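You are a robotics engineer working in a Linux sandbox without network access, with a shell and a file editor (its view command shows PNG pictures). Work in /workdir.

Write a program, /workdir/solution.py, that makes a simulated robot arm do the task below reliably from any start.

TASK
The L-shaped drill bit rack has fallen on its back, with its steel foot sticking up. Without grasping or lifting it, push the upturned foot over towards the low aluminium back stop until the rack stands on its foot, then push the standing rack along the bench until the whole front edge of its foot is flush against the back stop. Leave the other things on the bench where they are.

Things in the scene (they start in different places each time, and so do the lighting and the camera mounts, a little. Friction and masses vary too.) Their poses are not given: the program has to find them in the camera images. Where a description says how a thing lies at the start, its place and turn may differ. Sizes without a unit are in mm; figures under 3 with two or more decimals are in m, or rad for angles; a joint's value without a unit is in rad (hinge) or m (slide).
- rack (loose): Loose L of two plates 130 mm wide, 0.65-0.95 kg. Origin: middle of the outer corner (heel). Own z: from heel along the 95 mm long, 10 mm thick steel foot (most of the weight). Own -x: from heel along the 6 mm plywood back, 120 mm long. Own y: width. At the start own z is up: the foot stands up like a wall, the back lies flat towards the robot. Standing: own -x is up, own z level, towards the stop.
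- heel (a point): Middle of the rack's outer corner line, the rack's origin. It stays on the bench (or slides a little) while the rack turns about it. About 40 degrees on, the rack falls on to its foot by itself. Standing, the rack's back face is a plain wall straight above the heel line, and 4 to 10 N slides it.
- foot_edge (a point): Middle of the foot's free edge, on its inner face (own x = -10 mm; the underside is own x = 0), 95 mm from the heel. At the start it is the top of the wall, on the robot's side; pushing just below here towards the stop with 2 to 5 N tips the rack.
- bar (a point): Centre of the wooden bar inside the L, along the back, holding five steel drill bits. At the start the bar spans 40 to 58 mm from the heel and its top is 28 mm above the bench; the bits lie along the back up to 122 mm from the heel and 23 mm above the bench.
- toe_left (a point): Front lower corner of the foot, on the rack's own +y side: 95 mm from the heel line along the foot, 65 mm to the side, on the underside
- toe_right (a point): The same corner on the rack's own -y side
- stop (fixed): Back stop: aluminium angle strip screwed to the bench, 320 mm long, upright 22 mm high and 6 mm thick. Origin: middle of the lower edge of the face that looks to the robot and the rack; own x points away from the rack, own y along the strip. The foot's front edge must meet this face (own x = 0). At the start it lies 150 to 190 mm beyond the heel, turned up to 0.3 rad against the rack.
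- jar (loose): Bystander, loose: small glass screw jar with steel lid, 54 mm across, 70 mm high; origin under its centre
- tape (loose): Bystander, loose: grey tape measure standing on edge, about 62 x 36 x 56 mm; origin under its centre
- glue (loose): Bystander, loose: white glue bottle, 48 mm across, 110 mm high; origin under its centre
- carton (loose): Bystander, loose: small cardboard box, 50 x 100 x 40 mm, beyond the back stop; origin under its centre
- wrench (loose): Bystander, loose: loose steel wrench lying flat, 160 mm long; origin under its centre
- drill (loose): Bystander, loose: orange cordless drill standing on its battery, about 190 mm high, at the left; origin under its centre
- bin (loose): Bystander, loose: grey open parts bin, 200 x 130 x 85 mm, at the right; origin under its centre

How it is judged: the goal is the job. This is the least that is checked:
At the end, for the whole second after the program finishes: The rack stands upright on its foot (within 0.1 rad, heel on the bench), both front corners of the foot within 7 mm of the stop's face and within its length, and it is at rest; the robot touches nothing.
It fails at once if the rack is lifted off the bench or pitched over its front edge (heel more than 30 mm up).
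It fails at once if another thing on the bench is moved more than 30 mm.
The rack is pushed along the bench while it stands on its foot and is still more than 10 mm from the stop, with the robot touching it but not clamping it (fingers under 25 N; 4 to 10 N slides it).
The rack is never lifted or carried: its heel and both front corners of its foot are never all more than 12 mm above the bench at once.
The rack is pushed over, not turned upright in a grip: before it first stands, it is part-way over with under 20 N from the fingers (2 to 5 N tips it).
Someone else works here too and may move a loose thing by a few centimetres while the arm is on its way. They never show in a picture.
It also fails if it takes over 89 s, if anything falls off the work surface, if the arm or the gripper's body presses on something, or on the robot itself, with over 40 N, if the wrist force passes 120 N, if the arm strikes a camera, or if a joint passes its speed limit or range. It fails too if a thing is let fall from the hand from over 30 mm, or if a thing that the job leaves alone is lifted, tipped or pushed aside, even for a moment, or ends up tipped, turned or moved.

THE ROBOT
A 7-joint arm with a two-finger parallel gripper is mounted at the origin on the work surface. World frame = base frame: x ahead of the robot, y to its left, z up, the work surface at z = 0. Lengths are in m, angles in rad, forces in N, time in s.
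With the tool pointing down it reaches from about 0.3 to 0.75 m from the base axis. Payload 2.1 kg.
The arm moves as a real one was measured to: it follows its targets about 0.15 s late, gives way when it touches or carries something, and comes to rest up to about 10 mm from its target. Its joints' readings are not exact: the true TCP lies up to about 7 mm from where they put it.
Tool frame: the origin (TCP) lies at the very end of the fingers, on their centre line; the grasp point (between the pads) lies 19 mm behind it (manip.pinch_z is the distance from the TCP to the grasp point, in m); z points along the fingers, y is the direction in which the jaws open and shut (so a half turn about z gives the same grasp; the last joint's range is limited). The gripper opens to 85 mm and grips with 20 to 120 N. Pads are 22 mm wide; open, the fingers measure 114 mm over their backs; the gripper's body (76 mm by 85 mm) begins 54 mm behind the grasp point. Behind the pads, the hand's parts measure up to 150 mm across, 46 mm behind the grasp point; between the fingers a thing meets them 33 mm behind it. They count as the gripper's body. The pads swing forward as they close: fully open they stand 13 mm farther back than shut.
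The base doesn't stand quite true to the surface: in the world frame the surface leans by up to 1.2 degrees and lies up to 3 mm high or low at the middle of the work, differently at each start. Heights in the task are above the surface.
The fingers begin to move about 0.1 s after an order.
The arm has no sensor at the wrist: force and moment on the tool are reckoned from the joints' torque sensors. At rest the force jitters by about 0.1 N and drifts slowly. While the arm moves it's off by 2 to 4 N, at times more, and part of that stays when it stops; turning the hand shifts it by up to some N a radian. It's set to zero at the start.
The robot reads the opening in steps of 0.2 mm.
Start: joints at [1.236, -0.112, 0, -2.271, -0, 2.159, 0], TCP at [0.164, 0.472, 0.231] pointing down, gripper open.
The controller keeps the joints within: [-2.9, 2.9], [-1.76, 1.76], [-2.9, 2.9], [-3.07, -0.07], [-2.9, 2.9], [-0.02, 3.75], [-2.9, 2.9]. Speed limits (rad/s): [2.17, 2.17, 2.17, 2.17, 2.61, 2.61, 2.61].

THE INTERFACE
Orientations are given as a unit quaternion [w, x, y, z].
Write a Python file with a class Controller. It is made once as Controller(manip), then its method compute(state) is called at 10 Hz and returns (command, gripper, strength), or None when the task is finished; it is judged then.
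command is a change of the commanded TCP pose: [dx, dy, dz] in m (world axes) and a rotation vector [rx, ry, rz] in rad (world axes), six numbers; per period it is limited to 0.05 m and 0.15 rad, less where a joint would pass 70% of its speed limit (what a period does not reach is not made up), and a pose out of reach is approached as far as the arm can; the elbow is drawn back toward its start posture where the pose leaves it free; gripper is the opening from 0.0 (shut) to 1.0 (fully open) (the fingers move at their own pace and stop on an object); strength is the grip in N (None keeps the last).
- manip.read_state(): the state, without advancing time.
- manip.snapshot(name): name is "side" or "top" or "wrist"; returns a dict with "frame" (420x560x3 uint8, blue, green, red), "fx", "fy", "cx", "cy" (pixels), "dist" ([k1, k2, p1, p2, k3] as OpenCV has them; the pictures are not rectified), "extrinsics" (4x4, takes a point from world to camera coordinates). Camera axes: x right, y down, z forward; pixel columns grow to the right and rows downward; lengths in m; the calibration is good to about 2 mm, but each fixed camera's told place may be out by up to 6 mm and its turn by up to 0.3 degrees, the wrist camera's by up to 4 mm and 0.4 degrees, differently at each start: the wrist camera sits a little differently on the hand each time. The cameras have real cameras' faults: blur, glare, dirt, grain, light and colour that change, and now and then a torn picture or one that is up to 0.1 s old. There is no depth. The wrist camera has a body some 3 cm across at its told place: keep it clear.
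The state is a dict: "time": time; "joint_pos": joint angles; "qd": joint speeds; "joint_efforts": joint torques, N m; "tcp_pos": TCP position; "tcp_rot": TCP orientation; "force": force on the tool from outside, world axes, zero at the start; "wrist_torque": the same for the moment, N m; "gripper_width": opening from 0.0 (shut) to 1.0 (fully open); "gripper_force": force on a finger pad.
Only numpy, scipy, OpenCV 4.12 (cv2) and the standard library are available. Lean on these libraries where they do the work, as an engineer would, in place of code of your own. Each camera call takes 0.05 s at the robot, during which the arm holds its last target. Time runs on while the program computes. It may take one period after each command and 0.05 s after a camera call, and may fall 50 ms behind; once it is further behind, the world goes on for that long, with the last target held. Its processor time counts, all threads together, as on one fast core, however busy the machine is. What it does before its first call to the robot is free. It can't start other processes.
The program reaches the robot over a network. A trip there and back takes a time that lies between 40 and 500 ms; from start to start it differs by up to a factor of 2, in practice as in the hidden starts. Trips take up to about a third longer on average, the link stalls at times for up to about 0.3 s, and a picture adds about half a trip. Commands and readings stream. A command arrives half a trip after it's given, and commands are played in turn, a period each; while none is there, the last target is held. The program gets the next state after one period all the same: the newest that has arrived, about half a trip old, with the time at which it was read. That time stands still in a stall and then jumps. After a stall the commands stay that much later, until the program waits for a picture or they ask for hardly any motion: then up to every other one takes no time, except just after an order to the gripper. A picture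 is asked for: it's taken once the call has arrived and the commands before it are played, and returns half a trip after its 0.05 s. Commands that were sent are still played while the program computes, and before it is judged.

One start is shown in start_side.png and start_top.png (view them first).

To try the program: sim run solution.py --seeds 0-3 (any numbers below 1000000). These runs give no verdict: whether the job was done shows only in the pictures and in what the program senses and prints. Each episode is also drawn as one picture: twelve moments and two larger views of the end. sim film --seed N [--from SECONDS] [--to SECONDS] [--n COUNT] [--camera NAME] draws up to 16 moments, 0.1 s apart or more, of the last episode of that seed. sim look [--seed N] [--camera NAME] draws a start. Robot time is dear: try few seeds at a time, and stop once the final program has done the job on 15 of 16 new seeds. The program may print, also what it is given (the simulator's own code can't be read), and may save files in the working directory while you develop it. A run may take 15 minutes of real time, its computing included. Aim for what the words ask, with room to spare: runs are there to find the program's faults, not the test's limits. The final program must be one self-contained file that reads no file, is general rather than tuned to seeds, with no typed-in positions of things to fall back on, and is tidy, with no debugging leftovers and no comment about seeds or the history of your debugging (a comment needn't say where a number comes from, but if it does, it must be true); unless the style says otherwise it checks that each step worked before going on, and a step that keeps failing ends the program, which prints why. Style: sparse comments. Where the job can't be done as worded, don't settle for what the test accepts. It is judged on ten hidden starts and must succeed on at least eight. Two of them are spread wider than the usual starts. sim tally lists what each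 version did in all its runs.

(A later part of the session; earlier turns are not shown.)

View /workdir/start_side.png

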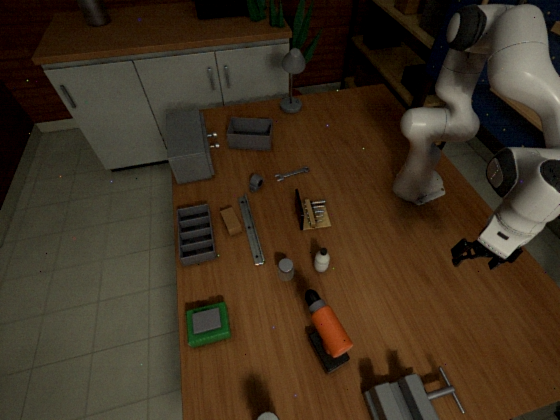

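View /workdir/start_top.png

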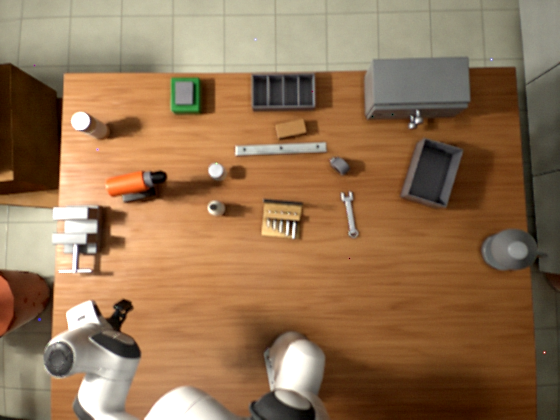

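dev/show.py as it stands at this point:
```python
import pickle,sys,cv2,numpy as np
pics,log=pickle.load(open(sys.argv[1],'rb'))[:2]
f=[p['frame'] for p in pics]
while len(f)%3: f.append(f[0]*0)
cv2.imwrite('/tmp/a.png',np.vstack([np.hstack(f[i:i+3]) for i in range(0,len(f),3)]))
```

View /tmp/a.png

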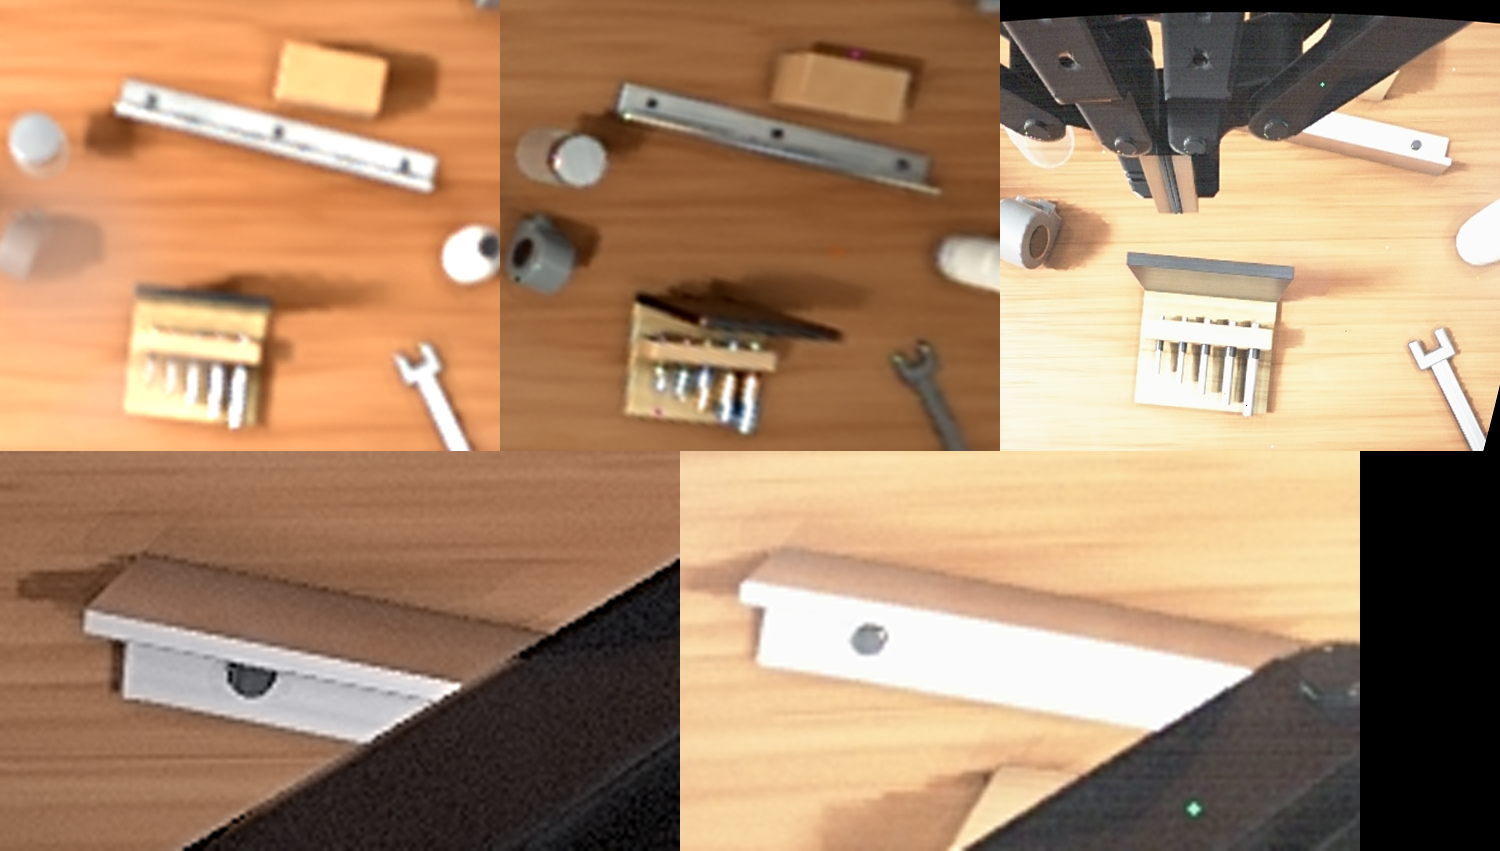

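```bash
cd /workdir; cat > dev/vision.py <<'E'
"""Tip the fallen drill bit rack on to its foot, then push it flush against the back stop."""
import itertools
from typing import NamedTuple

import cv2
import numpy as np
from scipy import ndimage, optimize
from scipy.spatial.transform import Rotation

cv2.setNumThreads(1)

HALF_WIDTH = 0.065
FOOT_LENGTH = 0.095
FOOT_THICKNESS = 0.010
BACK_LENGTH = 0.120
BACK_THICKNESS = 0.006
STOP_HALF_LENGTH = 0.160
STOP_HEIGHT = 0.022
FLANGE_WIDTH = 0.036
FLANGE_HEIGHT = 0.003


# ---------------------------------------------------------------- vision

class Pose(NamedTuple):
    """A frame on the bench: x towards the stop, z up."""
    x: float
    y: float
    z: float
    yaw: float

    def to_world(self, point):
        return np.array(self[:3]) + Rotation.from_euler("z", self.yaw).apply(point)

    def to_local(self, point):
        return Rotation.from_euler("z", -self.yaw).apply(np.subtract(point, self[:3]))


class Outline:
    """Edges of one part, which has more of a colour cue than its surroundings."""

    def __init__(self, cue, weight, edges):
        self.cue, self.weight = cue, weight
        self.start, self.end, self.face_a, self.face_b = np.array(edges, np.float32).transpose(1, 0, 2)


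def box_edges(x_range, z_range, keep=lambda middle: True):
    """Edges of a box as wide as the rack: start, end and the normals of the two faces."""
    low, high = np.transpose([x_range, (-HALF_WIDTH, HALF_WIDTH), z_range])
    centre, half = (low + high) / 2, (high - low) / 2
    edges = []
    for a, b in itertools.combinations([*np.eye(3), *-np.eye(3)], 2):
        middle, along = centre + (a + b) * half, np.cross(a, b) * half
        if along.any() and keep(middle):
            edges.append((middle - along, middle + along, a, b))
    return edges


def top_edges(near, far, half_width):
    """Edges of an upward face spanning from (x, z) = near to far."""
    corners = [(near[0], -half_width, near[1]), (far[0], -half_width, far[1]),
               (far[0], half_width, far[1]), (near[0], half_width, near[1])]
    return [(corners[i - 1], corners[i], (0, 0, 1), (0, 0, -1)) for i in range(4)]


LYING = [
    Outline("dark", 0.45, box_edges((-FOOT_THICKNESS, 0), (BACK_THICKNESS, FOOT_LENGTH))),
    Outline("grey", 0.20, top_edges((-FOOT_THICKNESS, FOOT_LENGTH), (0, FOOT_LENGTH), HALF_WIDTH)),
    Outline("yellow", 0.35, top_edges((-BACK_LENGTH, BACK_THICKNESS), (-FOOT_THICKNESS, BACK_THICKNESS),
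                                      HALF_WIDTH)[:2]
            + top_edges((-BACK_LENGTH, BACK_THICKNESS), (-FOOT_THICKNESS, BACK_THICKNESS), HALF_WIDTH)[3:]),
]
STANDING = [
    Outline("dark", 0.4, top_edges((0.02, FOOT_THICKNESS), (FOOT_LENGTH, FOOT_THICKNESS), HALF_WIDTH)[1:]),
    Outline("grey", 0.3, top_edges((0.02, FOOT_THICKNESS), (FOOT_LENGTH, FOOT_THICKNESS), HALF_WIDTH)[1:]),
    Outline("yellow", 0.3, box_edges((0, BACK_THICKNESS), (FOOT_THICKNESS, BACK_LENGTH),
                                     lambda middle: middle[2] > 2 * FOOT_THICKNESS)),
]
STOP = [
    Outline("grey", 1.0, top_edges((0, STOP_HEIGHT), (FLANGE_WIDTH, FLANGE_HEIGHT), STOP_HALF_LENGTH)),
]


class View:
    """A picture reduced to the gradients of its colour cues, for scoring model poses."""

    def __init__(self, shot, blur, hidden_from_row=None):
        matrix = np.array([[shot["fx"], 0, shot["cx"]], [0, shot["fy"], shot["cy"]], [0, 0, 1]])
        extrinsics = np.array(shot["extrinsics"])
        self.projection = (matrix @ extrinsics[:3]).astype(np.float32)
        self.eye = np.linalg.inv(extrinsics)[:3, 3].astype(np.float32)
        image = cv2.undistort(shot["frame"], matrix, np.array(shot["dist"]))[:hidden_from_row]
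        blue, green, red = cv2.split(cv2.GaussianBlur(image.astype(np.float32), (0, 0), blur))
        total = blue + green + red + 20
        cues = {"dark": -np.sqrt(total), "grey": (blue - red) / total, "yellow": (green - red) / total}
        self.gradients = {}
        for name, cue in cues.items():
            gradient = np.dstack([cv2.Sobel(cue, -1, 1, 0), cv2.Sobel(cue, -1, 0, 1)])
            size = np.linalg.norm(gradient, axis=2, keepdims=True)
            texture = 2 * np.percentile(size, 75) + 1e-4
            self.gradients[name] = gradient / np.hypot(size, texture)

    def score(self, model, places, yaw, samples):
        """How well the model's silhouette lies on edges, from -1 to 1, for each of the places."""
        turn = Rotation.from_euler("z", yaw).as_matrix().T.astype(np.float32)
        places = np.asarray(places, np.float32)[:, None]
        along = (np.arange(samples, dtype=np.float32) + 0.5) / samples
        total = 0
        for part in model:
            start, end = places + part.start @ turn, places + part.end @ turn
            facing_a, facing_b = (np.einsum("mek,ek->me", self.eye - start, face @ turn) > 0
                                  for face in (part.face_a, part.face_b))
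            side = facing_a.astype(np.float32) - facing_b
            first = self.project(start)
            run = self.project(end) - first
            u, v = (first[..., k, None] + run[..., k, None] * along for k in (0, 1))
            gradient = cv2.remap(self.gradients[part.cue], u.reshape(len(places), -1),
                                 v.reshape(len(places), -1), cv2.INTER_LINEAR)
            gradient = np.einsum("mesk->mek", gradient.reshape(*u.shape, 2)) / samples
            inward = gradient[..., 0] * run[..., 1] - gradient[..., 1] * run[..., 0]
            length = np.hypot(run[..., 0], run[..., 1]) * np.abs(side)
            total = total + part.weight * (side * inward).sum(1) / length.sum(1)
        return total

    def project(self, points):
        pixels = points @ self.projection[:, :3].T + self.projection[:, 3]
        return pixels[..., :2] / pixels[..., 2:]


def search(model, views, centre, reach, step, yaw_reach, yaw_step):
    """Best pose on a grid around centre. Views may disagree by a grid step."""
    xs, ys = (centre[k] + np.arange(-reach[k], reach[k] + step / 2, step) for k in (0, 1))
    yaws = centre.yaw + np.arange(-yaw_reach, yaw_reach + yaw_step / 2, yaw_step)
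    places = np.stack(np.meshgrid(xs, ys, centre.z, indexing="ij"), -1).reshape(-1, 3)
    total = 0
    for view in views:
        scores = np.reshape([view.score(model, places, yaw, 8) for yaw in yaws], (len(yaws), len(xs), len(ys)))
        total = total + (scores + ndimage.maximum_filter(scores, (1, 3, 3))) / (2 * len(views))
    k, i, j = np.unravel_index(np.argmax(total), total.shape)
    search.total = total
    return Pose(xs[i], ys[j], centre.z, yaws[k]), float(total.max())


def refine(model, view, pose, fit_height):
    scale = np.array([0.002, 0.002, 0.004 * fit_height, 0.02])

    def cost(change):
        trial = np.array(pose) + change * scale
        return -view.score(model, [trial[:3]], trial[3], 30)[0] + 0.003 * change[2] ** 2

    simplex = np.vstack([np.zeros(4), np.eye(4)])
    best = optimize.minimize(cost, simplex[0], method="Nelder-Mead",
                             options={"initial_simplex": simplex, "xatol": 0.03, "fatol": 1e-3, "maxfev": 250})
    return Pose(*(np.array(pose) + best.x * scale).tolist()), -float(best.fun)
E
cat > dev/t1.py <<'E'
import sys,glob,pickle,time
sys.path.insert(0,'dev')
from vision import *
np.set_printoptions(precision=3,suppress=True)
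def draw(shot,items,k=3,c=None,half=(70,60)):
    M=np.array([[shot["fx"], 0, shot["cx"]], [0, shot["fy"], shot["cy"]], [0, 0, 1]])
    im=cv2.undistort(shot['frame'],M,np.array(shot['dist'])); v=View(shot,1)
    im=cv2.resize(im,None,fx=k,fy=k,interpolation=cv2.INTER_CUBIC)
    for model,pose in items:
        for part in model:
            a=v.project(pose.to_world(part.start.astype(float)));b=v.project(pose.to_world(part.end.astype(float)))
            for p,q in zip(a,b): cv2.line(im,tuple(np.int32(((p+.5)*k-.5)*16)),tuple(np.int32(((q+.5)*k-.5)*16)),(0,255,0),1,cv2.LINE_AA,4)
    if c is not None:
        u=v.project(np.array(c)); im=cv2.getRectSubPix(im,(int(2*half[0]*k),int(2*half[1]*k)),tuple(map(float,u*k)))
    return im
def second(t):
    t=t.max(0); i,j=np.unravel_index(t.argmax(),t.shape); t=t.copy(); t[max(i-4,0):i+5,max(j-4,0):j+5]=0; return t.max()
if __name__=='__main__':
  ims=[]
  for f in sorted(glob.glob('data/still*')):
    P,_=pickle.load(open(f,'rb')); t=time.process_time()
    V=[View(p,1.3) for p in P]
    r,s=search(LYING,V,Pose(.55,0,0,0),(.25,.4),.008,.9,.1); s2=second(search.total)
    st,ss=search(STOP,V,Pose(*r.to_world([.17,0,0]),r.yaw),(.1,.15),.006,.6,.04); ss2=second(search.total)
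    t=time.process_time()-t
    print(np.array(r),'%.2f %.2f'%(s,s2),np.array(st),'%.2f %.2f t=%.1f'%(ss,ss2,t),st.to_local(r[:3]))
    for p in P:
        v=View(p,.8); a=refine(LYING,v,r,0);b=refine(STOP,v,st,0); print('    ',np.array(a[0])-r,'%.2f'%a[1],np.array(b[0])-st,'%.2f'%b[1])
        ims.append(draw(p,[(LYING,a[0]),(STOP,b[0])],2.2,r.to_world([.04,0,0])))
  cv2.imwrite('/tmp/a.png',np.vstack([np.hstack(ims[i:i+6]) for i in range(0,24,6)]))
  P,_=pickle.load(open(glob.glob('data/probe*')[0],'rb'))
  for p in (P[3],P[6]):
    t=time.process_time()
    r,s=search(LYING,[View(p,2.5,270)],Pose(.5,0,0,0),(.06,.06),.004,.3,.05); s2=second(search.total)
    a=refine(LYING,View(p,1.2,270),r,1);print(np.array(r),s,s2,np.array(a[0]),a[1],time.process_time()-t)
E
python3 dev/t1.py
```

View /tmp/a.png

```text
[ 0.484 -0.048  0.    -0.   ] 0.72 0.44 [ 0.656 -0.048  0.    -0.16 ] 0.95 0.81 t=1.1 [-0.17  -0.027  0.   ]
     [ 0.001 -0.002  0.     0.019] 0.87 [-0.001 -0.001  0.    -0.015] 0.95
     [0.01  0.004 0.    0.019] 0.80 [ 0.007  0.007  0.    -0.011] 0.96
[ 0.5    0.112  0.    -0.4  ] 0.65 0.42 [ 0.677  0.052  0.    -0.12 ] 0.89 0.73 t=1.1 [-0.183  0.039  0.   ]
     [ 0.001 -0.002  0.    -0.034] 0.75 [ 0.005  0.003  0.    -0.003] 0.85
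     [-0.01  -0.008  0.    -0.015] 0.85 [-0.005 -0.     0.     0.001] 0.93
[ 0.492  0.176  0.    -0.4  ] 0.42 0.26 [ 0.657  0.098  0.    -0.28 ] 0.51 0.44 t=1.0 [-0.18  0.03  0.  ]
     [-0.009 -0.001  0.     0.006] 0.37 [-0.013 -0.002  0.     0.045] 0.25
     [ 0.005  0.001  0.    -0.052] 0.71 [0.009 0.007 0.    0.046] 0.95
[ 0.484  0.152  0.    -0.4  ] 0.73 0.40 [ 0.655  0.134  0.    -0.16 ] 0.90 0.78 t=1.1 [-0.171 -0.009  0.   ]
     [-0.005 -0.004  0.     0.005] 0.83 [ 0.002  0.007  0.    -0.005] 0.90
     [-0.001 -0.008  0.     0.004] 0.83 [0.004 0.001 0.    0.005] 0.92
[ 0.46  -0.136  0.     0.3  ] 0.69 0.36 [ 0.618 -0.104  0.     0.18 ] 0.96 0.83 t=1.1 [-0.162 -0.003  0.   ]
     [-0.006  0.007  0.     0.001] 0.85 [-0.002  0.004  0.     0.003] 0.96
     [ 0.004  0.003  0.    -0.028] 0.79 [ 0.005 -0.001  0.    -0.007] 0.96
[ 0.508  0.056  0.    -0.3  ] 0.72 0.43 [ 0.678  0.048  0.    -0.22 ] 0.95 0.79 t=1.1 [-0.168 -0.029  0.   ]
     [ 0.003 -0.001  0.    -0.016] 0.85 [ 0.001 -0.001  0.    -0.012] 0.95
     [ 0.002  0.001  0.    -0.032] 0.75 [ 0.     0.     0.    -0.007] 0.94
[ 0.476 -0.048  0.    -0.   ] 0.66 0.37 [ 0.654 -0.048  0.    -0.08 ] 0.92 0.81 t=1.1 [-0.177 -0.014  0.   ]
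     [-0.006 -0.001  0.    -0.001] 0.78 [-0.005 -0.003  0.     0.011] 0.96
     [-0.003 -0.004  0.    -0.007] 0.69 [ 0.001 -0.006  0.     0.014] 0.90
[ 0.484 -0.152  0.     0.1  ] 0.68 0.35 [ 0.655 -0.117  0.    -0.06 ] 0.89 0.77 t=1.1 [-0.169 -0.045  0.   ]
     [-0.001  0.006  0.     0.052] 0.71 [-0.006 -0.003  0.    -0.019] 0.89
     [0.003 0.003 0.    0.02 ] 0.72 [ 0.004 -0.002  0.    -0.011] 0.94
[ 0.5    0.128  0.    -0.2  ] 0.58 0.33 [ 0.651  0.094  0.    -0.2  ] 0.87 0.77 t=1.1 [-0.154  0.003  0.   ]
     [0.004 0.003 0.    0.02 ] 0.51 [ 0.002 -0.001  0.    -0.012] 0.79
     [0.004 0.008 0.    0.024] 0.84 [ 0.001  0.008  0.    -0.01 ] 0.96
[ 0.468  0.2    0.    -0.4  ] 0.49 0.29 [ 0.621  0.134  0.    -0.2  ] 0.88 0.75 t=1.1 [-0.163  0.035  0.   ]
     [ 0.009  0.002  0.    -0.018] 0.66 [ 0.005 -0.004  0.    -0.005] 0.96
     [-0.006 -0.005  0.    -0.04 ] 0.61 [-0.006 -0.004  0.     0.001] 0.85
[ 0.516  0.032  0.    -0.2  ] 0.76 0.45 [ 0.685 -0.02   0.    -0.2  ] 0.96 0.82 t=1.0 [-0.176  0.017  0.   ]
     [-0.003  0.004  0.     0.003] 0.87 [-0.002  0.002  0.    -0.017] 0.97
     [0.001 0.001 0.    0.021] 0.79 [ 0.001 -0.003  0.    -0.024] 0.96
[ 0.484 -0.016  0.     0.3  ] 0.64 0.32 [0.654 0.022 0.    0.02 ] 0.90 0.76 t=1.0 [-0.171 -0.035  0.   ]
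     [-0.003  0.001  0.     0.002] 0.76 [ 0.001  0.     0.    -0.008] 0.88
     [ 0.009  0.009  0.    -0.018] 0.69 [ 0.005  0.007  0.    -0.008] 0.94
[ 0.512 -0.012  0.    -0.1  ] 0.8648428916931152 0.5317274 [ 0.512 -0.011  0.002 -0.091] 0.9006708679242704 0.10212402700000034
[ 0.512 -0.008  0.    -0.1  ] 0.5183619260787964 0.3107052 [ 0.51  -0.007  0.003 -0.086] 0.5776967219154249 0.10784752099999828
```

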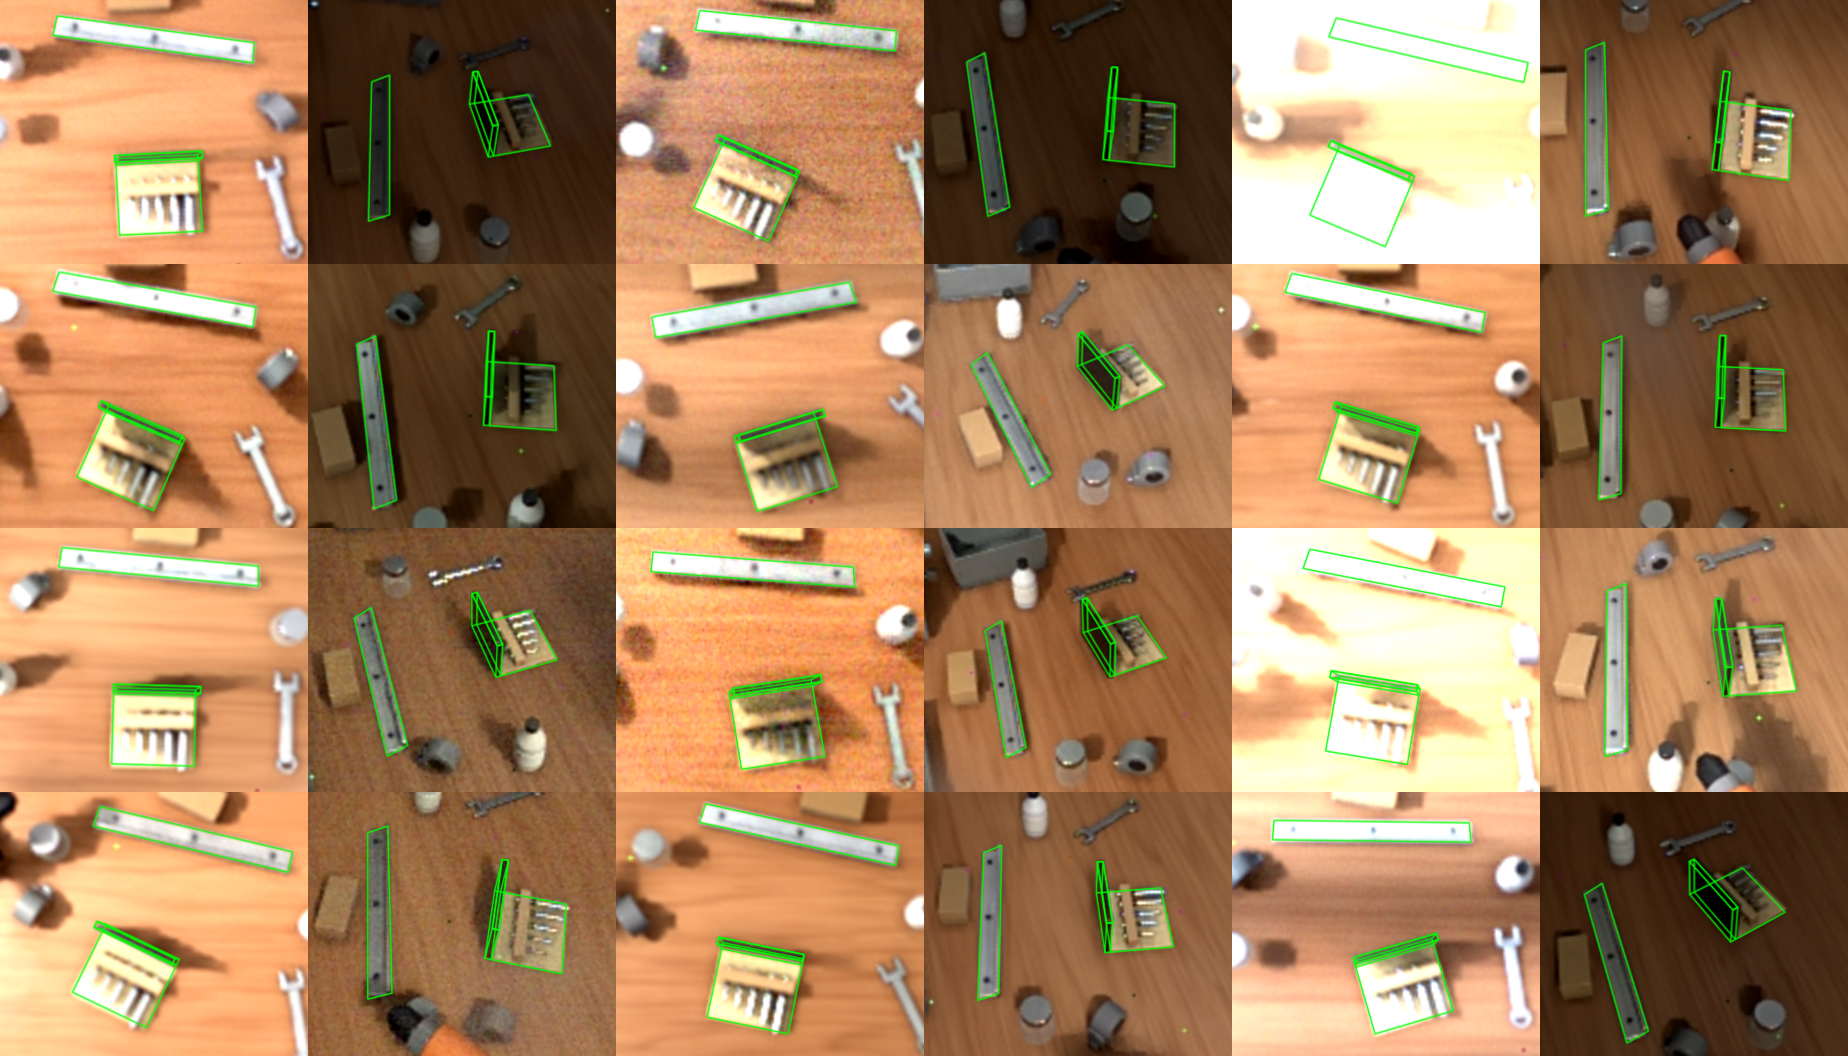

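```bash
cd /workdir; cat > dev/kin.py <<'E'
import numpy as np
from scipy.spatial.transform import Rotation as Rot
from scipy.optimize import least_squares
np.set_printoptions(precision=3,suppress=True)
DH=[(0,.333,0),(0,0,-1),(0,.316,1),(.0825,0,1),(-.0825,.384,-1),(0,0,1),(.088,.107,1)]
def fk(q,all=False):
    T=np.eye(4);L=[]
    for (a,d,al),t in zip(DH,q):
        A=np.eye(4);A[:3,:3]=Rot.from_euler('XZ',[al*np.pi/2,t]).as_matrix();A[:3,3]=[a,0,0]+A[:3,2]*d;T=T@A;L.append(T[:3,3])
    return L if all else T
q0=np.array([1.236,-.1122,0,-2.2722,0,2.1591,0]);T=fk(q0);print(T);L=T[2,3]-.231;print(L)
for x,y,z,yaw,tilt in[(.42,0,.02,0,.52),(.39,0,.02,0,.52),(.36,0,.02,0,.52),(.42,.22,.02,-.45,.52),(.40,.25,.02,-.6,.52),(.42,-.15,.02,.35,.52),(.76,.1,.24,0,0),(.8,.1,.24,0,0)]:
    R=Rot.from_euler('ZY',[yaw,-tilt])*Rot.from_euler('x',np.pi)
    def f(q):
        T=fk(q);return np.r_[T[:3,3]+L*T[:3,2]-[x,y,z],(Rot.from_matrix(T[:3,:3])*R.inv()).as_rotvec(),1e-3*q[2]]
    r=least_squares(f,[0,0,0,-2.3,0,2.3,0]);print(x,y,yaw,r.x,'%.4f'%np.linalg.norm(r.fun),fk(r.x,1)[4])
E
python3 dev/kin.py
```

```text
[[ 0.329  0.944 -0.     0.164]
 [ 0.944 -0.329 -0.001  0.472]
 [-0.001  0.    -1.     0.404]
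 [ 0.     0.     0.     1.   ]]
0.17337164653112377
0.42 0 0 [ 0.     0.297 -0.    -2.972 -0.     3.789  0.   ] 0.0000 [ 0.204 -0.     0.22 ]
0.39 0 0 [-0.     0.289 -0.    -3.051 -0.     3.86   0.   ] 0.0000 [ 0.174 -0.     0.22 ]
0.36 0 0 [ 0.     0.294 -0.    -3.126  0.     3.94   0.   ] 0.0000 [0.144 0.    0.22 ]
0.42 0.22 -0.45 [-1.372 -0.532  2.048 -2.65  -0.464  3.095  1.695] 0.0020 [0.265 0.198 0.269]
0.4 0.25 -0.6 [-0.587 -2.218  1.779 -2.469  1.807  1.595  0.667] 0.0018 [0.205 0.318 0.229]
0.42 -0.15 0.35 [ 2.601 -2.967 -0.    -2.346  0.47   5.264 -3.701] 0.0000 [ 0.366 -0.219  0.3  ]
0.76 0.1 0 [ 0.131  0.818  0.    -0.883 -0.     1.702  0.131] 0.0000 [0.673 0.089 0.52 ]
0.8 0.1 0 [ 0.124  1.06   0.001 -0.467 -0.001  1.534  0.124] 0.0220 [0.691 0.086 0.514]
```

```bash
cd /workdir; python3 - <<'E'
import pickle,glob,numpy as np
np.set_printoptions(precision=3,suppress=True,linewidth=200)
_,log=pickle.load(open(glob.glob('data/probe_*')[0],'rb'))
for s in log[::2]: print('%.2f'%s['time'],s['joint_pos'],s['tcp_pos'],s['force'],'%.2f'%s['gripper_width'])
E
```

```text
0.00 [ 1.236 -0.112  0.    -2.272 -0.     2.159  0.   ] [0.164 0.472 0.231] [0. 0. 0.] 1.00
1.24 [ 1.236 -0.112 -0.    -2.272 -0.     2.159  0.   ] [0.164 0.472 0.231] [ 0.077 -0.118 -0.04 ] 1.00
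1.43 [ 1.235 -0.112 -0.    -2.272 -0.     2.159 -0.   ] [0.165 0.472 0.231] [-0.325  0.486 -0.07 ] 0.88
1.64 [ 1.215 -0.123 -0.016 -2.279  0.     2.155 -0.   ] [0.18  0.463 0.233] [ 0.275  1.515 -0.988] 0.53
1.84 [ 1.167 -0.187 -0.055 -2.309 -0.002  2.118  0.005] [0.212 0.43  0.247] [-0.887  0.993 -1.161] 0.16
2.03 [ 1.107 -0.274 -0.098 -2.346 -0.017  2.07   0.025] [0.244 0.387 0.266] [ 0.672  0.598 -0.751] 0.00
2.24 [ 1.037 -0.348 -0.139 -2.369 -0.038  2.025  0.049] [0.276 0.343 0.284] [ 1.416 -0.46  -0.278] 0.00
2.44 [ 0.982 -0.386 -0.16  -2.373 -0.049  1.996  0.065] [0.297 0.315 0.295] [ 2.112 -0.664 -0.27 ] 0.00
2.63 [ 0.959 -0.395 -0.161 -2.373 -0.05   1.987  0.076] [0.303 0.306 0.298] [ 2.833 -0.91  -0.488] 0.00
2.84 [ 0.958 -0.395 -0.157 -2.374 -0.05   1.987  0.083] [0.302 0.306 0.298] [ 1.965 -0.793 -0.832] 0.00
3.02 [ 0.948 -0.395 -0.148 -2.374 -0.05   1.987  0.083] [0.302 0.305 0.298] [ 2.417 -0.606 -1.049] 0.00
3.24 [ 0.936 -0.395 -0.137 -2.375 -0.05   1.987  0.083] [0.303 0.305 0.298] [ 2.833 -0.865 -0.829] 0.00
3.44 [ 0.925 -0.395 -0.128 -2.375 -0.05   1.987  0.083] [0.304 0.304 0.298] [ 1.305 -0.492 -0.578] 0.00
3.63 [ 0.899 -0.396 -0.127 -2.379 -0.05   1.987  0.083] [0.31  0.295 0.297] [ 1.654 -0.966 -1.344] 0.00
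3.83 [ 0.845 -0.404 -0.134 -2.39  -0.051  1.987  0.083] [0.325 0.274 0.294] [ 1.914 -0.062 -0.632] 0.00
4.03 [ 0.778 -0.42  -0.166 -2.406 -0.067  1.987  0.083] [0.347 0.236 0.293] [ 1.949 -0.347 -0.466] 0.00
4.24 [ 0.7   -0.426 -0.207 -2.413 -0.086  1.987  0.083] [0.371 0.19  0.29 ] [ 2.974 -2.247 -0.124] 0.00
4.42 [ 0.627 -0.426 -0.245 -2.413 -0.101  1.987  0.083] [0.391 0.147 0.289] [ 3.944 -1.196 -0.339] 0.00
4.64 [ 0.543 -0.412 -0.287 -2.401 -0.111  1.995  0.082] [0.412 0.098 0.288] [ 2.613 -3.575 -1.198] 0.00
4.84 [ 0.474 -0.363 -0.316 -2.364 -0.111  2.011  0.079] [0.436 0.059 0.285] [ 3.373 -3.336 -0.042] 0.00
5.03 [ 0.421 -0.311 -0.332 -2.323 -0.111  2.021  0.079] [0.454 0.029 0.282] [ 3.386 -3.884  0.052] 0.00
5.24 [ 0.373 -0.262 -0.335 -2.282 -0.111  2.024  0.079] [0.469 0.004 0.28 ] [ 4.136 -3.631 -1.119] 0.00
5.44 [ 0.353 -0.242 -0.331 -2.265 -0.104  2.024  0.079] [ 0.474 -0.003  0.279] [ 3.675 -4.759 -0.387] 0.00
5.63 [ 0.334 -0.24  -0.31  -2.264 -0.098  2.024  0.079] [ 0.475 -0.001  0.28 ] [ 3.204 -3.868 -0.871] 0.00
5.83 [ 0.312 -0.239 -0.289 -2.263 -0.093  2.024  0.079] [ 0.475 -0.002  0.28 ] [ 3.576 -3.85  -1.004] 0.00
7.14 [ 0.267 -0.236 -0.247 -2.264 -0.083  2.024  0.072] [ 0.474 -0.002  0.28 ] [ 3.969 -3.614 -1.091] 0.00
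7.34 [ 0.266 -0.235 -0.246 -2.263 -0.082  2.024  0.071] [ 0.474 -0.002  0.28 ] [ 3.791 -4.08  -0.962] 0.00
7.57 [ 0.251 -0.219 -0.234 -2.274 -0.076  2.042  0.067] [ 0.475 -0.002  0.269] [ 4.136 -3.378  0.665] 0.00
7.75 [ 0.236 -0.189 -0.223 -2.31  -0.069  2.101  0.061] [ 0.474 -0.002  0.244] [ 4.301 -3.974 -0.353] 0.00
7.97 [ 0.219 -0.146 -0.21  -2.356 -0.061  2.185  0.054] [ 0.474 -0.002  0.211] [ 3.224 -4.612 -0.176] 0.00
8.16 [ 0.205 -0.113 -0.199 -2.383 -0.053  2.247  0.048] [ 0.474 -0.002  0.189] [ 4.051 -4.108 -1.219] 0.00
8.36 [ 0.192 -0.097 -0.186 -2.392 -0.048  2.274  0.045] [ 0.475 -0.002  0.18 ] [ 3.1   -4.805  0.248] 0.00
8.56 [ 0.179 -0.097 -0.174 -2.392 -0.046  2.276  0.043] [ 0.476 -0.002  0.18 ] [ 3.146 -4.255  0.571] 0.00
8.75 [ 0.168 -0.097 -0.163 -2.392 -0.045  2.276  0.042] [ 0.476 -0.002  0.18 ] [ 3.129 -4.363  0.32 ] 0.00
```

```bash
cd /workdir; cat > dev/kin2.py <<'E'
import numpy as np
from scipy.spatial.transform import Rotation as Rot
np.set_printoptions(precision=2,suppress=True,linewidth=200)
DH=[(0,.333,0),(0,0,-1),(0,.316,1),(.0825,0,1),(-.0825,.384,-1),(0,0,1),(.088,.2804,1)]
lo=np.array([-2.9,-1.76,-2.9,-3.07,-2.9,-.02,-2.9]);hi=np.array([2.9,1.76,2.9,-.07,2.9,3.75,2.9])
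def fk(q):
    T=np.eye(4);L=[]
    for (a,d,al),t in zip(DH,q):
        A=np.eye(4);A[:3,:3]=Rot.from_euler('XZ',[al*np.pi/2,t]).as_matrix();A[:3,3]=[a,0,0]+A[:3,2]*d;T=T@A;L.append(T)
    J=np.array([np.r_[np.cross(l[:3,2],T[:3,3]-l[:3,3]),l[:3,2]] for l in L]).T
    return T,J,L
def tool(yaw,t): return Rot.from_euler('ZY',[yaw,-t])*Rot.from_euler('x',np.pi)
def go(q,p,R,n):
    T=fk(q)[0];p0=T[:3,3];R0=Rot.from_matrix(T[:3,:3]);r=(R*R0.inv()).as_rotvec();mx=0;m6=0
    for u in np.arange(1,n+1)/n:
        qq=q.copy()
        for it in range(3):
            T,J,_=fk(q);e=np.r_[p0+u*(p-p0)-T[:3,3],(Rot.from_rotvec(r*u)*R0*Rot.from_matrix(T[:3,:3]).inv()).as_rotvec()]
            Ji=J.T@np.linalg.inv(J@J.T+1e-4*np.eye(6));z=np.zeros(7);z[2]=-q[2]*.07*(it==0)
            q=np.clip(q+Ji@e+z-Ji@J@z,lo,hi)
        mx=max(mx,abs(q-qq).max()*10);m6=max(m6,q[5])
    T,J,L=fk(q)
    return q,'v%.1f q6 %.2f err%.3f sv%.3f'%(mx,m6,np.linalg.norm(T[:3,3]-p),np.linalg.svd(J)[1][-1])
if __name__=='__main__':
  for x,y,yaw,sy in[(.46,0,0,0),(.46,.05,-.2,0),(.484,-.048,0,-.16),(.5,.11,-.4,-.12),(.468,.2,-.42,-.2),(.46,-.136,.3,.18),(.484,-.152,.13,-.06),(.5,.128,-.2,-.2),(.44,.25,-.55,-.3),(.55,.1,-.3,-.1),(.43,-.1,.2,0)]:
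    h=np.array([x,y,0]);d=np.array([np.cos(yaw),np.sin(yaw),0]);Z=np.array([0,0,1.]);t=.47
    q=np.array([0,0,0,-2.2,0,2.2,0.]);q,_=go(q,h+.12*d+.24*Z,tool(yaw,0),40)
    print(x,y,yaw)
    for p,R,n in[(h-.035*d+.17*Z,tool(yaw,t),20),(h-.035*d+.022*Z,tool(yaw,t),25),(h+.07*d+.022*Z,tool(sy,t),60),(h+.04*d+.17*Z,tool(sy,t),25),(h+.19*d+.24*Z,tool(sy,0),20)]:
        q,s=go(q,p,R,n);print('    ',q,s)
E
python3 dev/kin2.py
```

```text
0.46 0 0
     [ 0.   -0.45  0.   -3.    0.    3.02  0.  ] v0.6 q6 3.02 err0.000 sv0.147
     [ 0.    0.24 -0.   -2.95 -0.    3.66  0.  ] v0.3 q6 3.66 err0.000 sv0.140
     [ 0.    0.36 -0.   -2.64 -0.    3.47  0.  ] v0.1 q6 3.66 err0.000 sv0.130
     [-0.   -0.2   0.   -2.77  0.    3.04 -0.  ] v0.2 q6 3.45 err0.000 sv0.109
     [-0.    0.32  0.   -1.68 -0.    2.    0.  ] v0.7 q6 2.99 err0.000 sv0.155
0.46 0.05 -0.2
     [-0.06 -0.44  0.22 -2.95 -0.38  2.95  0.71] v0.6 q6 2.95 err0.000 sv0.102
     [-1.78 -0.57  1.92 -2.86 -0.69  3.63  1.21] v1.3 q6 3.63 err0.000 sv0.095
     [-2.17 -0.76  2.03 -2.44 -1.18  3.75  1.44] v0.2 q6 3.75 err0.009 sv0.097
     [-1.72 -0.54  1.49 -2.34 -1.98  3.75  2.13] v0.3 q6 3.75 err0.011 sv0.114
     [-2.9  -1.    2.19 -0.07 -2.61  3.75  2.9 ] v6.3 q6 3.75 err0.429 sv0.052
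0.484 -0.048 0
     [-0.02 -0.35 -0.09 -2.92  0.16  3.03 -0.26] v0.7 q6 3.03 err0.000 sv0.123
     [ 2.12 -0.47 -2.13 -2.82  0.66  3.67 -0.84] v3.4 q6 3.67 err0.000 sv0.107
     [ 2.32 -0.74 -2.14 -2.32  1.28  3.75 -1.36] v0.4 q6 3.75 err0.011 sv0.089
     [ 1.92 -0.48 -1.68 -2.24  2.    3.75 -1.98] v0.3 q6 3.75 err0.015 sv0.107
     [ 2.9  -0.96 -2.11 -0.07  2.47  3.75 -2.9 ] v4.8 q6 3.75 err0.440 sv0.051
0.5 0.11 -0.4
     [ 0.14 -0.22  0.18 -2.68 -0.72  2.73  1.35] v0.8 q6 2.73 err0.000 sv0.124
     [ 0.18  0.24  0.06 -2.52 -1.6   2.85  2.18] v0.4 q6 2.85 err0.000 sv0.100
     [ 0.05  0.41 -0.03 -2.27 -1.68  3.09  1.81] v0.1 q6 3.09 err0.000 sv0.060
     [ 0.02 -0.07  0.13 -2.58 -0.57  2.93  0.81] v0.5 q6 3.09 err0.000 sv0.092
     [ 0.03  0.41  0.03 -1.55 -0.01  1.96  0.18] v1.0 q6 2.90 err0.000 sv0.141
0.468 0.2 -0.42
     [ 0.36 -0.17  0.21 -2.6  -0.71  2.59  1.58] v0.7 q6 2.59 err0.000 sv0.155
     [ 0.45  0.25  0.05 -2.51 -1.35  2.75  2.19] v0.3 q6 2.75 err0.000 sv0.123
     [ 0.29  0.37 -0.03 -2.33 -1.49  2.95  1.91] v0.1 q6 2.95 err0.000 sv0.090
     [ 0.3  -0.08  0.08 -2.54 -0.74  2.78  1.23] v0.3 q6 2.95 err0.000 sv0.130
     [ 0.21  0.33 -0.02 -1.66  0.01  2.    0.38] v0.9 q6 2.76 err0.000 sv0.154
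0.46 -0.136 0.3
     [-0.13 -0.33 -0.26 -2.8   0.63  2.78 -1.26] v0.7 q6 2.78 err0.000 sv0.109
     [-0.12  0.19 -0.18 -2.6   1.72  2.85 -2.26] v0.5 q6 2.88 err0.000 sv0.097
     [-0.14  0.35  0.01 -2.36  1.7   3.01 -1.98] v0.1 q6 3.01 err0.000 sv0.075
     [-0.19 -0.15 -0.04 -2.65  0.71  2.87 -1.07] v0.4 q6 3.01 err0.000 sv0.108
     [-0.18  0.31  0.06 -1.7  -0.02  2.01 -0.29] v0.9 q6 2.84 err0.000 sv0.157
0.484 -0.152 0.13
     [-0.14 -0.27 -0.2  -2.76  0.63  2.87 -1.07] v0.8 q6 2.87 err0.000 sv0.097
     [-0.11  0.24 -0.15 -2.53  1.86  2.93 -2.2 ] v0.6 q6 2.97 err0.000 sv0.088
     [-0.14  0.43  0.03 -2.25  1.74  3.13 -1.8 ] v0.1 q6 3.13 err0.000 sv0.051
     [-0.08 -0.08 -0.17 -2.61  0.45  2.98 -0.62] v0.6 q6 3.13 err0.000 sv0.083
     [-0.15  0.44 -0.05 -1.51  0.02  1.95 -0.14] v0.9 q6 2.93 err0.000 sv0.136
0.5 0.128 -0.2
     [ 0.12 -0.23  0.18 -2.73 -0.67  2.85  1.11] v0.8 q6 2.85 err0.000 sv0.101
     [ 0.11  0.25  0.11 -2.51 -1.81  2.93  2.17] v0.5 q6 2.95 err0.000 sv0.088
     [ 0.11  0.42  0.01 -2.27 -1.51  3.    1.79] v0.1 q6 3.00 err0.000 sv0.080
     [ 0.09 -0.04  0.13 -2.53 -0.68  2.85  1.04] v0.4 q6 3.00 err0.000 sv0.111
     [ 0.08  0.47  0.06 -1.46 -0.03  1.93  0.35] v0.9 q6 2.83 err0.000 sv0.131
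0.44 0.25 -0.55
     [ 0.51 -0.1   0.23 -2.5  -0.67  2.42  1.8 ] v0.6 q6 2.43 err0.000 sv0.190
     [ 0.63  0.28  0.05 -2.45 -1.11  2.63  2.24] v0.2 q6 2.63 err0.000 sv0.158
     [ 0.45  0.34 -0.05 -2.37 -1.35  2.85  2.  ] v0.0 q6 2.85 err0.000 sv0.112
     [ 0.47 -0.08  0.06 -2.52 -0.76  2.64  1.47] v0.3 q6 2.85 err0.000 sv0.163
     [ 0.31  0.23 -0.07 -1.81  0.02  2.04  0.53] v0.7 q6 2.64 err0.000 sv0.169
0.55 0.1 -0.3
     [ 0.17 -0.1   0.06 -2.58 -0.74  2.81  1.19] v0.9 q6 2.81 err0.000 sv0.122
     [ 0.19  0.32 -0.04 -2.4  -1.61  2.95  2.03] v0.4 q6 2.95 err0.000 sv0.086
     [-0.01  0.5   0.02 -2.16 -1.38  3.08  1.47] v0.1 q6 3.08 err0.000 sv0.067
     [-0.16  0.06  0.28 -2.43 -0.54  2.91  0.72] v0.4 q6 3.08 err0.000 sv0.095
     [-0.05  0.63  0.17 -1.2  -0.1   1.83  0.21] v1.1 q6 2.87 err0.000 sv0.099
0.43 -0.1 0.2
     [-0.06 -0.51 -0.28 -2.98  0.38  2.88 -0.89] v0.6 q6 2.88 err0.000 sv0.104
     [ 1.5  -0.61 -1.81 -2.9   0.76  3.59 -1.46] v1.2 q6 3.59 err0.000 sv0.088
     [ 1.94 -0.78 -1.95 -2.53  1.13  3.75 -1.53] v0.2 q6 3.75 err0.008 sv0.101
     [ 1.47 -0.6  -1.38 -2.41  1.99  3.75 -2.26] v0.3 q6 3.75 err0.009 sv0.122
     [ 2.58 -0.81 -2.06 -0.72  2.52  3.75 -2.9 ] v1.3 q6 3.75 err0.365 sv0.029
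```

```bash
cd /workdir; cat > dev/kin3.py <<'E'
from kin2 import *
import sys
def lean(p,yaw,a,side,B):
    psi=yaw-np.arctan2(p[1],p[0]); beta=side*max(side*psi,B)
    roll=np.arcsin(np.clip(np.tan(a)*np.tan(psi-beta),-.6,.6))
    return Rot.from_euler('ZXY',[yaw,-roll,-a])*Rot.from_euler('x',np.pi),roll
rng=np.random.default_rng(0);Z=np.array([0,0,1.])
B=float(sys.argv[1]);TH=float(sys.argv[2]);a=.42
for k in range(40):
    x,y=rng.uniform(.42,.55),rng.uniform(-.2,.25);sy=-y*1.0+rng.uniform(-.2,.2);yaw=sy+rng.uniform(-.3,.3)
    h=np.array([x,y,0]);d=np.array([np.cos(yaw),np.sin(yaw),0]);ds=np.array([np.cos(sy),np.sin(sy),0])
    p0=h-.035*d+.024*Z;p1=h+.07*ds+.024*Z
    ps=[yaw-np.arctan2(p0[1],p0[0]),sy-np.arctan2(p1[1],p1[0])]
    side=np.sign(sum(ps)) if abs(sum(ps))/2>TH else 0
    N=Rot.from_rotvec(rng.normal(0,.015,3))
    R0,r0=lean(p0,yaw,a,side,B);R1,r1=lean(p1,sy,a,side,B)
    q=np.array([0,0,0,-2.2,0,2.2,0.]);q,_=go(q,h+.12*d+.24*Z,tool(yaw,0),40)
    out=[]
    for p,R,n in[(h-.065*d+.17*Z,tool(yaw,0),20),(h-.065*d+.05*Z,tool(yaw,0),20),(p0,N*R0,20),(p1,N*R1,60),(p1-.06*ds+.02*Z,tool(sy,0),20),(p1-.06*ds+.17*Z,tool(sy,0),20)]:
        q,s=go(q,p,R,n);out.append((q,s))
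    print('%.2f %.2f'%(x,y),np.array(ps),int(side),np.array([r0,r1]),out[2][0],out[2][1],out[3][0],out[3][1][-7:],out[4][1][:4],out[5][0][[2,4]])
E
cd dev; python3 kin3.py .7 .35
```

```text
0.50 -0.08 [-0.26  0.04] 0 [-0.12  0.02] [-0.13  0.26 -0.01 -2.79 -0.01  3.48  0.27] v0.4 q6 3.48 err0.000 sv0.118 [-0.15  0.4  -0.02 -2.46 -0.13  3.28  0.04] sv0.126 v0.3 [0.05 0.  ]
0.51 0.04 [0.25 0.04] 0 [0.11 0.02] [ 0.09  0.29 -0.02 -2.78 -0.    3.54 -0.26] v0.5 q6 3.54 err0.000 sv0.131 [ 0.1   0.43  0.01 -2.45  0.09  3.34 -0.11] sv0.132 v0.4 [-0.04  0.  ]
0.51 -0.12 [0.56 0.44] 1 [-0.06 -0.12] [-0.63  0.27  0.38 -2.51  1.19  2.96 -1.71] v0.8 q6 2.96 err0.000 sv0.091 [-0.21  0.42  0.03 -2.24  1.05  2.83 -1.41] sv0.133 v0.5 [-0.19  0.01]
0.44 0.10 [-0.22 -0.24] 0 [-0.1  -0.11] [ 0.55  0.21 -0.33 -2.97 -0.13  3.62  0.39] v1.9 q6 3.62 err0.000 sv0.112 [ 0.25  0.32 -0.06 -2.67 -0.04  3.44  0.31] sv0.121 v0.4 [0.01 0.  ]
0.51 0.09 [-0.28 -0.17] 0 [-0.13 -0.08] [ 0.2   0.27 -0.01 -2.76 -0.01  3.47  0.32] v0.4 q6 3.47 err0.000 sv0.117 [ 0.15  0.42 -0.01 -2.44 -0.06  3.27  0.24] sv0.132 v0.3 [ 0.02 -0.  ]
0.46 0.02 [0.39 0.08] 0 [0.18 0.04] [-0.8   0.36  0.87 -2.92  0.44  3.69 -0.92] v2.4 q6 3.69 err0.000 sv0.092 [-0.16  0.35  0.24 -2.62  0.17  3.41 -0.3 ] sv0.118 v0.4 [-0.05 -0.01]
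0.50 -0.05 [0.36 0.09] 0 [0.17 0.04] [-0.42  0.25  0.3  -2.81  0.12  3.47 -0.56] v0.5 q6 3.47 err0.000 sv0.106 [-0.19  0.38  0.12 -2.47  0.12  3.25 -0.25] sv0.125 v0.3 [-0.03 -0.  ]
0.53 0.15 [-0.34 -0.48] -1 [0.17 0.1 ] [ 0.8   0.33 -0.51 -2.45 -1.33  3.01  1.63] v1.0 q6 3.01 err0.000 sv0.080 [ 0.26  0.46 -0.04 -2.19 -1.08  2.86  1.48] sv0.128 v0.5 [ 0.21 -0.03]
0.48 0.16 [-0.91 -0.52] -1 [0.   0.08] [ 0.66  0.24 -0.26 -2.53 -1.22  2.84  2.09] v0.7 q6 2.86 err0.000 sv0.112 [ 0.28  0.37 -0.04 -2.32 -1.24  2.87  1.65] sv0.112 v0.6 [0.2  0.01]
0.50 -0.07 [0.09 0.23] 0 [0.04 0.11] [-0.2   0.24  0.07 -2.81  0.05  3.46 -0.11] v0.4 q6 3.46 err0.000 sv0.111 [-0.11  0.39  0.01 -2.5  -0.02  3.31 -0.2 ] sv0.126 v0.4 [0.02 0.  ]
0.50 0.22 [-0.4  -0.58] -1 [0.14 0.05] [ 0.92  0.32 -0.52 -2.46 -1.31  3.02  1.7 ] v1.0 q6 3.02 err0.000 sv0.076 [ 0.38  0.45 -0.05 -2.21 -1.07  2.88  1.6 ] sv0.123 v0.6 [ 0.21 -0.02]
0.48 0.14 [-0.44 -0.38] -1 [0.12 0.15] [ 0.57  0.21 -0.26 -2.57 -1.44  2.9   1.83] v0.9 q6 2.94 err0.000 sv0.091 [ 0.26  0.38 -0.02 -2.31 -1.22  2.83  1.52] sv0.122 v0.6 [0.2  0.01]
0.51 0.22 [-0.68 -0.7 ] -1 [0.01 0.  ] [ 0.85  0.33 -0.4  -2.44 -0.95  2.96  1.64] v0.7 q6 2.96 err0.000 sv0.106 [ 0.4   0.46 -0.06 -2.18 -0.89  2.82  1.55] sv0.147 v0.4 [ 0.18 -0.03]
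0.53 0.24 [-0.74 -0.43] -1 [0.   0.12] [ 0.92  0.39 -0.45 -2.38 -0.84  2.98  1.62] v0.6 q6 2.98 err0.000 sv0.113 [ 0.43  0.53 -0.04 -2.07 -0.9   2.82  1.27] sv0.149 v0.4 [ 0.19 -0.05]
0.48 -0.10 [0.71 0.36] 1 [ 0.   -0.16] [-0.49  0.21  0.27 -2.58  1.45  2.92 -2.13] v0.9 q6 2.95 err0.000 sv0.086 [-0.17  0.36  0.03 -2.33  1.29  2.85 -1.57] sv0.114 v0.6 [-0.2  -0.02]
0.54 -0.18 [0.71 0.54] 1 [ 0.   -0.07] [-0.84  0.37  0.48 -2.41  0.97  2.99 -1.71] v0.7 q6 2.99 err0.000 sv0.102 [-0.32  0.5   0.05 -2.12  0.96  2.82 -1.44] sv0.144 v0.5 [-0.2   0.04]
0.52 0.03 [-0.19  0.07] 0 [-0.09  0.03] [-0.15  0.27  0.22 -2.75  0.08  3.44  0.1 ] v0.4 q6 3.44 err0.000 sv0.110 [-0.04  0.42  0.07 -2.42 -0.12  3.25 -0.01] sv0.130 v0.3 [ 0.06 -0.  ]
0.48 0.23 [-0.86 -0.59] -1 [0.   0.05] [ 0.85  0.29 -0.29 -2.46 -1.06  2.83  1.94] v0.6 q6 2.84 err0.000 sv0.125 [ 0.44  0.42 -0.04 -2.24 -1.06  2.82  1.6 ] sv0.134 v0.5 [ 0.19 -0.01]
0.44 -0.07 [0.32 0.23] 0 [0.15 0.1 ] [ 0.46  0.28 -0.71 -2.98 -0.33  3.69 -0.04] v3.8 q6 3.69 err0.000 sv0.090 [-0.03  0.32 -0.1  -2.69 -0.05  3.46 -0.19] sv0.122 v0.4 [0.02 0.  ]
0.47 0.17 [-0.2 -0.4] 0 [-0.09 -0.19] [ 0.25  0.25  0.11 -2.81  0.05  3.47  0.21] v0.4 q6 3.47 err0.000 sv0.114 [ 0.24  0.39  0.05 -2.52  0.05  3.36  0.43] sv0.128 v0.4 [-0.01 -0.  ]
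0.53 -0.13 [0.63 0.31] 1 [-0.03 -0.19] [-0.72  0.32  0.45 -2.47  1.1   2.98 -1.72] v0.8 q6 2.98 err0.000 sv0.093 [-0.26  0.47  0.04 -2.17  1.08  2.82 -1.29] sv0.136 v0.5 [-0.21  0.02]
0.53 -0.20 [0.26 0.44] 1 [-0.21 -0.12] [-0.88  0.35  0.52 -2.43  1.23  3.   -1.45] v0.9 q6 3.00 err0.000 sv0.085 [-0.34  0.49  0.04 -2.14  0.98  2.84 -1.34] sv0.139 v0.5 [-0.2   0.03]
0.54 -0.14 [0.3  0.49] 1 [-0.19 -0.1 ] [-0.82  0.36  0.57 -2.43  1.3   3.03 -1.55] v1.0 q6 3.03 err0.000 sv0.077 [-0.24  0.48  0.05 -2.16  1.05  2.86 -1.42] sv0.130 v0.5 [-0.21  0.03]
0.55 0.15 [-0.67 -0.44] -1 [0.01 0.12] [ 0.8   0.37 -0.51 -2.44 -0.93  3.04  1.62] v0.7 q6 3.04 err0.000 sv0.093 [ 0.26  0.49 -0.05 -2.14 -0.95  2.86  1.31] sv0.137 v0.5 [ 0.2  -0.04]
0.46 0.25 [-1.06 -0.72] -1 [0. 0.] [ 0.85  0.3  -0.23 -2.43 -0.9   2.75  1.98] v0.5 q6 2.76 err0.000 sv0.151 [ 0.46  0.4  -0.05 -2.28 -1.02  2.85  1.69] sv0.128 v0.5 [ 0.19 -0.01]
0.54 0.22 [-0.3  -0.44] -1 [0.19 0.12] [ 0.9   0.39 -0.49 -2.37 -1.06  2.95  1.35] v0.7 q6 2.95 err0.000 sv0.107 [ 0.4   0.54 -0.05 -2.05 -0.92  2.77  1.3 ] sv0.156 v0.4 [ 0.19 -0.05]
0.51 -0.12 [0.61 0.28] 1 [-0.04 -0.2 ] [-0.66  0.28  0.39 -2.5   1.25  2.95 -1.85] v0.8 q6 2.95 err0.000 sv0.091 [-0.25  0.43  0.03 -2.22  1.18  2.82 -1.38] sv0.131 v0.6 [-0.21  0.01]
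0.49 0.04 [ 0.02 -0.24] 0 [ 0.01 -0.11] [-0.1   0.23  0.17 -2.85  0.07  3.5  -0.09] v0.4 q6 3.50 err0.000 sv0.114 [-0.03  0.38  0.08 -2.54  0.06  3.35  0.2 ] sv0.124 v0.4 [-0.01 -0.  ]
0.55 0.07 [-0.47 -0.23] -1 [0.1  0.23] [ 0.63  0.33 -0.5  -2.46 -1.16  3.01  1.63] v0.9 q6 3.01 err0.000 sv0.086 [ 0.15  0.47 -0.05 -2.16 -1.14  2.83  1.28] sv0.131 v0.6 [ 0.22 -0.03]
0.50 0.23 [-0.89 -0.75] -1 [0. 0.] [ 0.88  0.33 -0.38 -2.43 -0.99  2.92  1.9 ] v0.7 q6 2.92 err0.000 sv0.112 [ 0.4   0.44 -0.06 -2.23 -1.    2.87  1.7 ] sv0.127 v0.5 [ 0.2  -0.02]
0.43 0.13 [-0.69 -0.5 ] -1 [0.   0.09] [ 0.36  0.12 -0.08 -2.68 -1.7   2.93  2.3 ] v1.2 q6 2.99 err0.000 sv0.075 [ 0.19  0.27 -0.02 -2.47 -1.42  2.92  1.82] sv0.090 v0.8 [0.17 0.04]
0.52 0.21 [-1.06 -0.67] -1 [0.   0.01] [ 0.75  0.37 -0.23 -2.31 -0.72  2.7   1.81] v0.4 q6 2.70 err0.000 sv0.176 [ 0.36  0.47 -0.03 -2.16 -0.83  2.79  1.45] sv0.156 v0.4 [ 0.17 -0.03]
0.48 -0.13 [0.37 0.4 ] 1 [-0.16 -0.14] [-0.53  0.21  0.25 -2.57  1.41  2.89 -1.7 ] v0.9 q6 2.93 err0.000 sv0.093 [-0.23  0.38  0.02 -2.31  1.16  2.82 -1.46] sv0.126 v0.5 [-0.19 -0.01]
0.52 -0.16 [0.32 0.43] 1 [-0.18 -0.12] [-0.72  0.3   0.41 -2.47  1.2   2.95 -1.46] v0.8 q6 2.95 err0.000 sv0.095 [-0.29  0.46  0.03 -2.18  0.98  2.81 -1.31] sv0.142 v0.4 [-0.19  0.02]
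0.44 0.23 [-0.65 -0.53] -1 [0.02 0.08] [ 0.79  0.22 -0.28 -2.56 -1.28  2.92  1.88] v0.8 q6 2.93 err0.000 sv0.091 [ 0.44  0.37 -0.02 -2.32 -1.09  2.83  1.55] sv0.126 v0.5 [0.19 0.01]
0.54 -0.17 [0.57 0.55] 1 [-0.06 -0.07] [-0.74  0.34  0.41 -2.43  0.87  2.98 -1.44] v0.6 q6 2.98 err0.000 sv0.107 [-0.3   0.49  0.05 -2.14  0.82  2.81 -1.31] sv0.153 v0.4 [-0.17  0.03]
0.48 -0.01 [-0.07  0.16] 0 [-0.03  0.07] [ 0.11  0.22 -0.13 -2.86 -0.06  3.49  0.12] v0.4 q6 3.49 err0.000 sv0.111 [ 0.05  0.36 -0.06 -2.54 -0.08  3.32 -0.11] sv0.120 v0.4 [0.02 0.  ]
0.46 0.16 [-0.73 -0.53] -1 [0.   0.08] [ 0.61  0.2  -0.23 -2.59 -1.39  2.89  2.09] v0.9 q6 2.92 err0.000 sv0.093 [ 0.29  0.35 -0.03 -2.36 -1.22  2.85  1.69] sv0.116 v0.6 [0.19 0.02]
0.47 -0.20 [0.96 0.62] 1 [ 0.   -0.04] [-0.76  0.26  0.26 -2.5   1.13  2.81 -2.09] v0.6 q6 2.84 err0.000 sv0.122 [-0.36  0.38  0.05 -2.31  1.2   2.88 -1.74] sv0.113 v0.6 [-0.2 -0. ]
0.55 0.18 [-0.25 -0.47] -1 [0.21 0.1 ] [ 0.85  0.38 -0.51 -2.4  -1.14  2.98  1.38] v0.8 q6 2.98 err0.000 sv0.097 [ 0.33  0.51 -0.05 -2.09 -0.94  2.8   1.34] sv0.150 v0.4 [ 0.19 -0.04]
```

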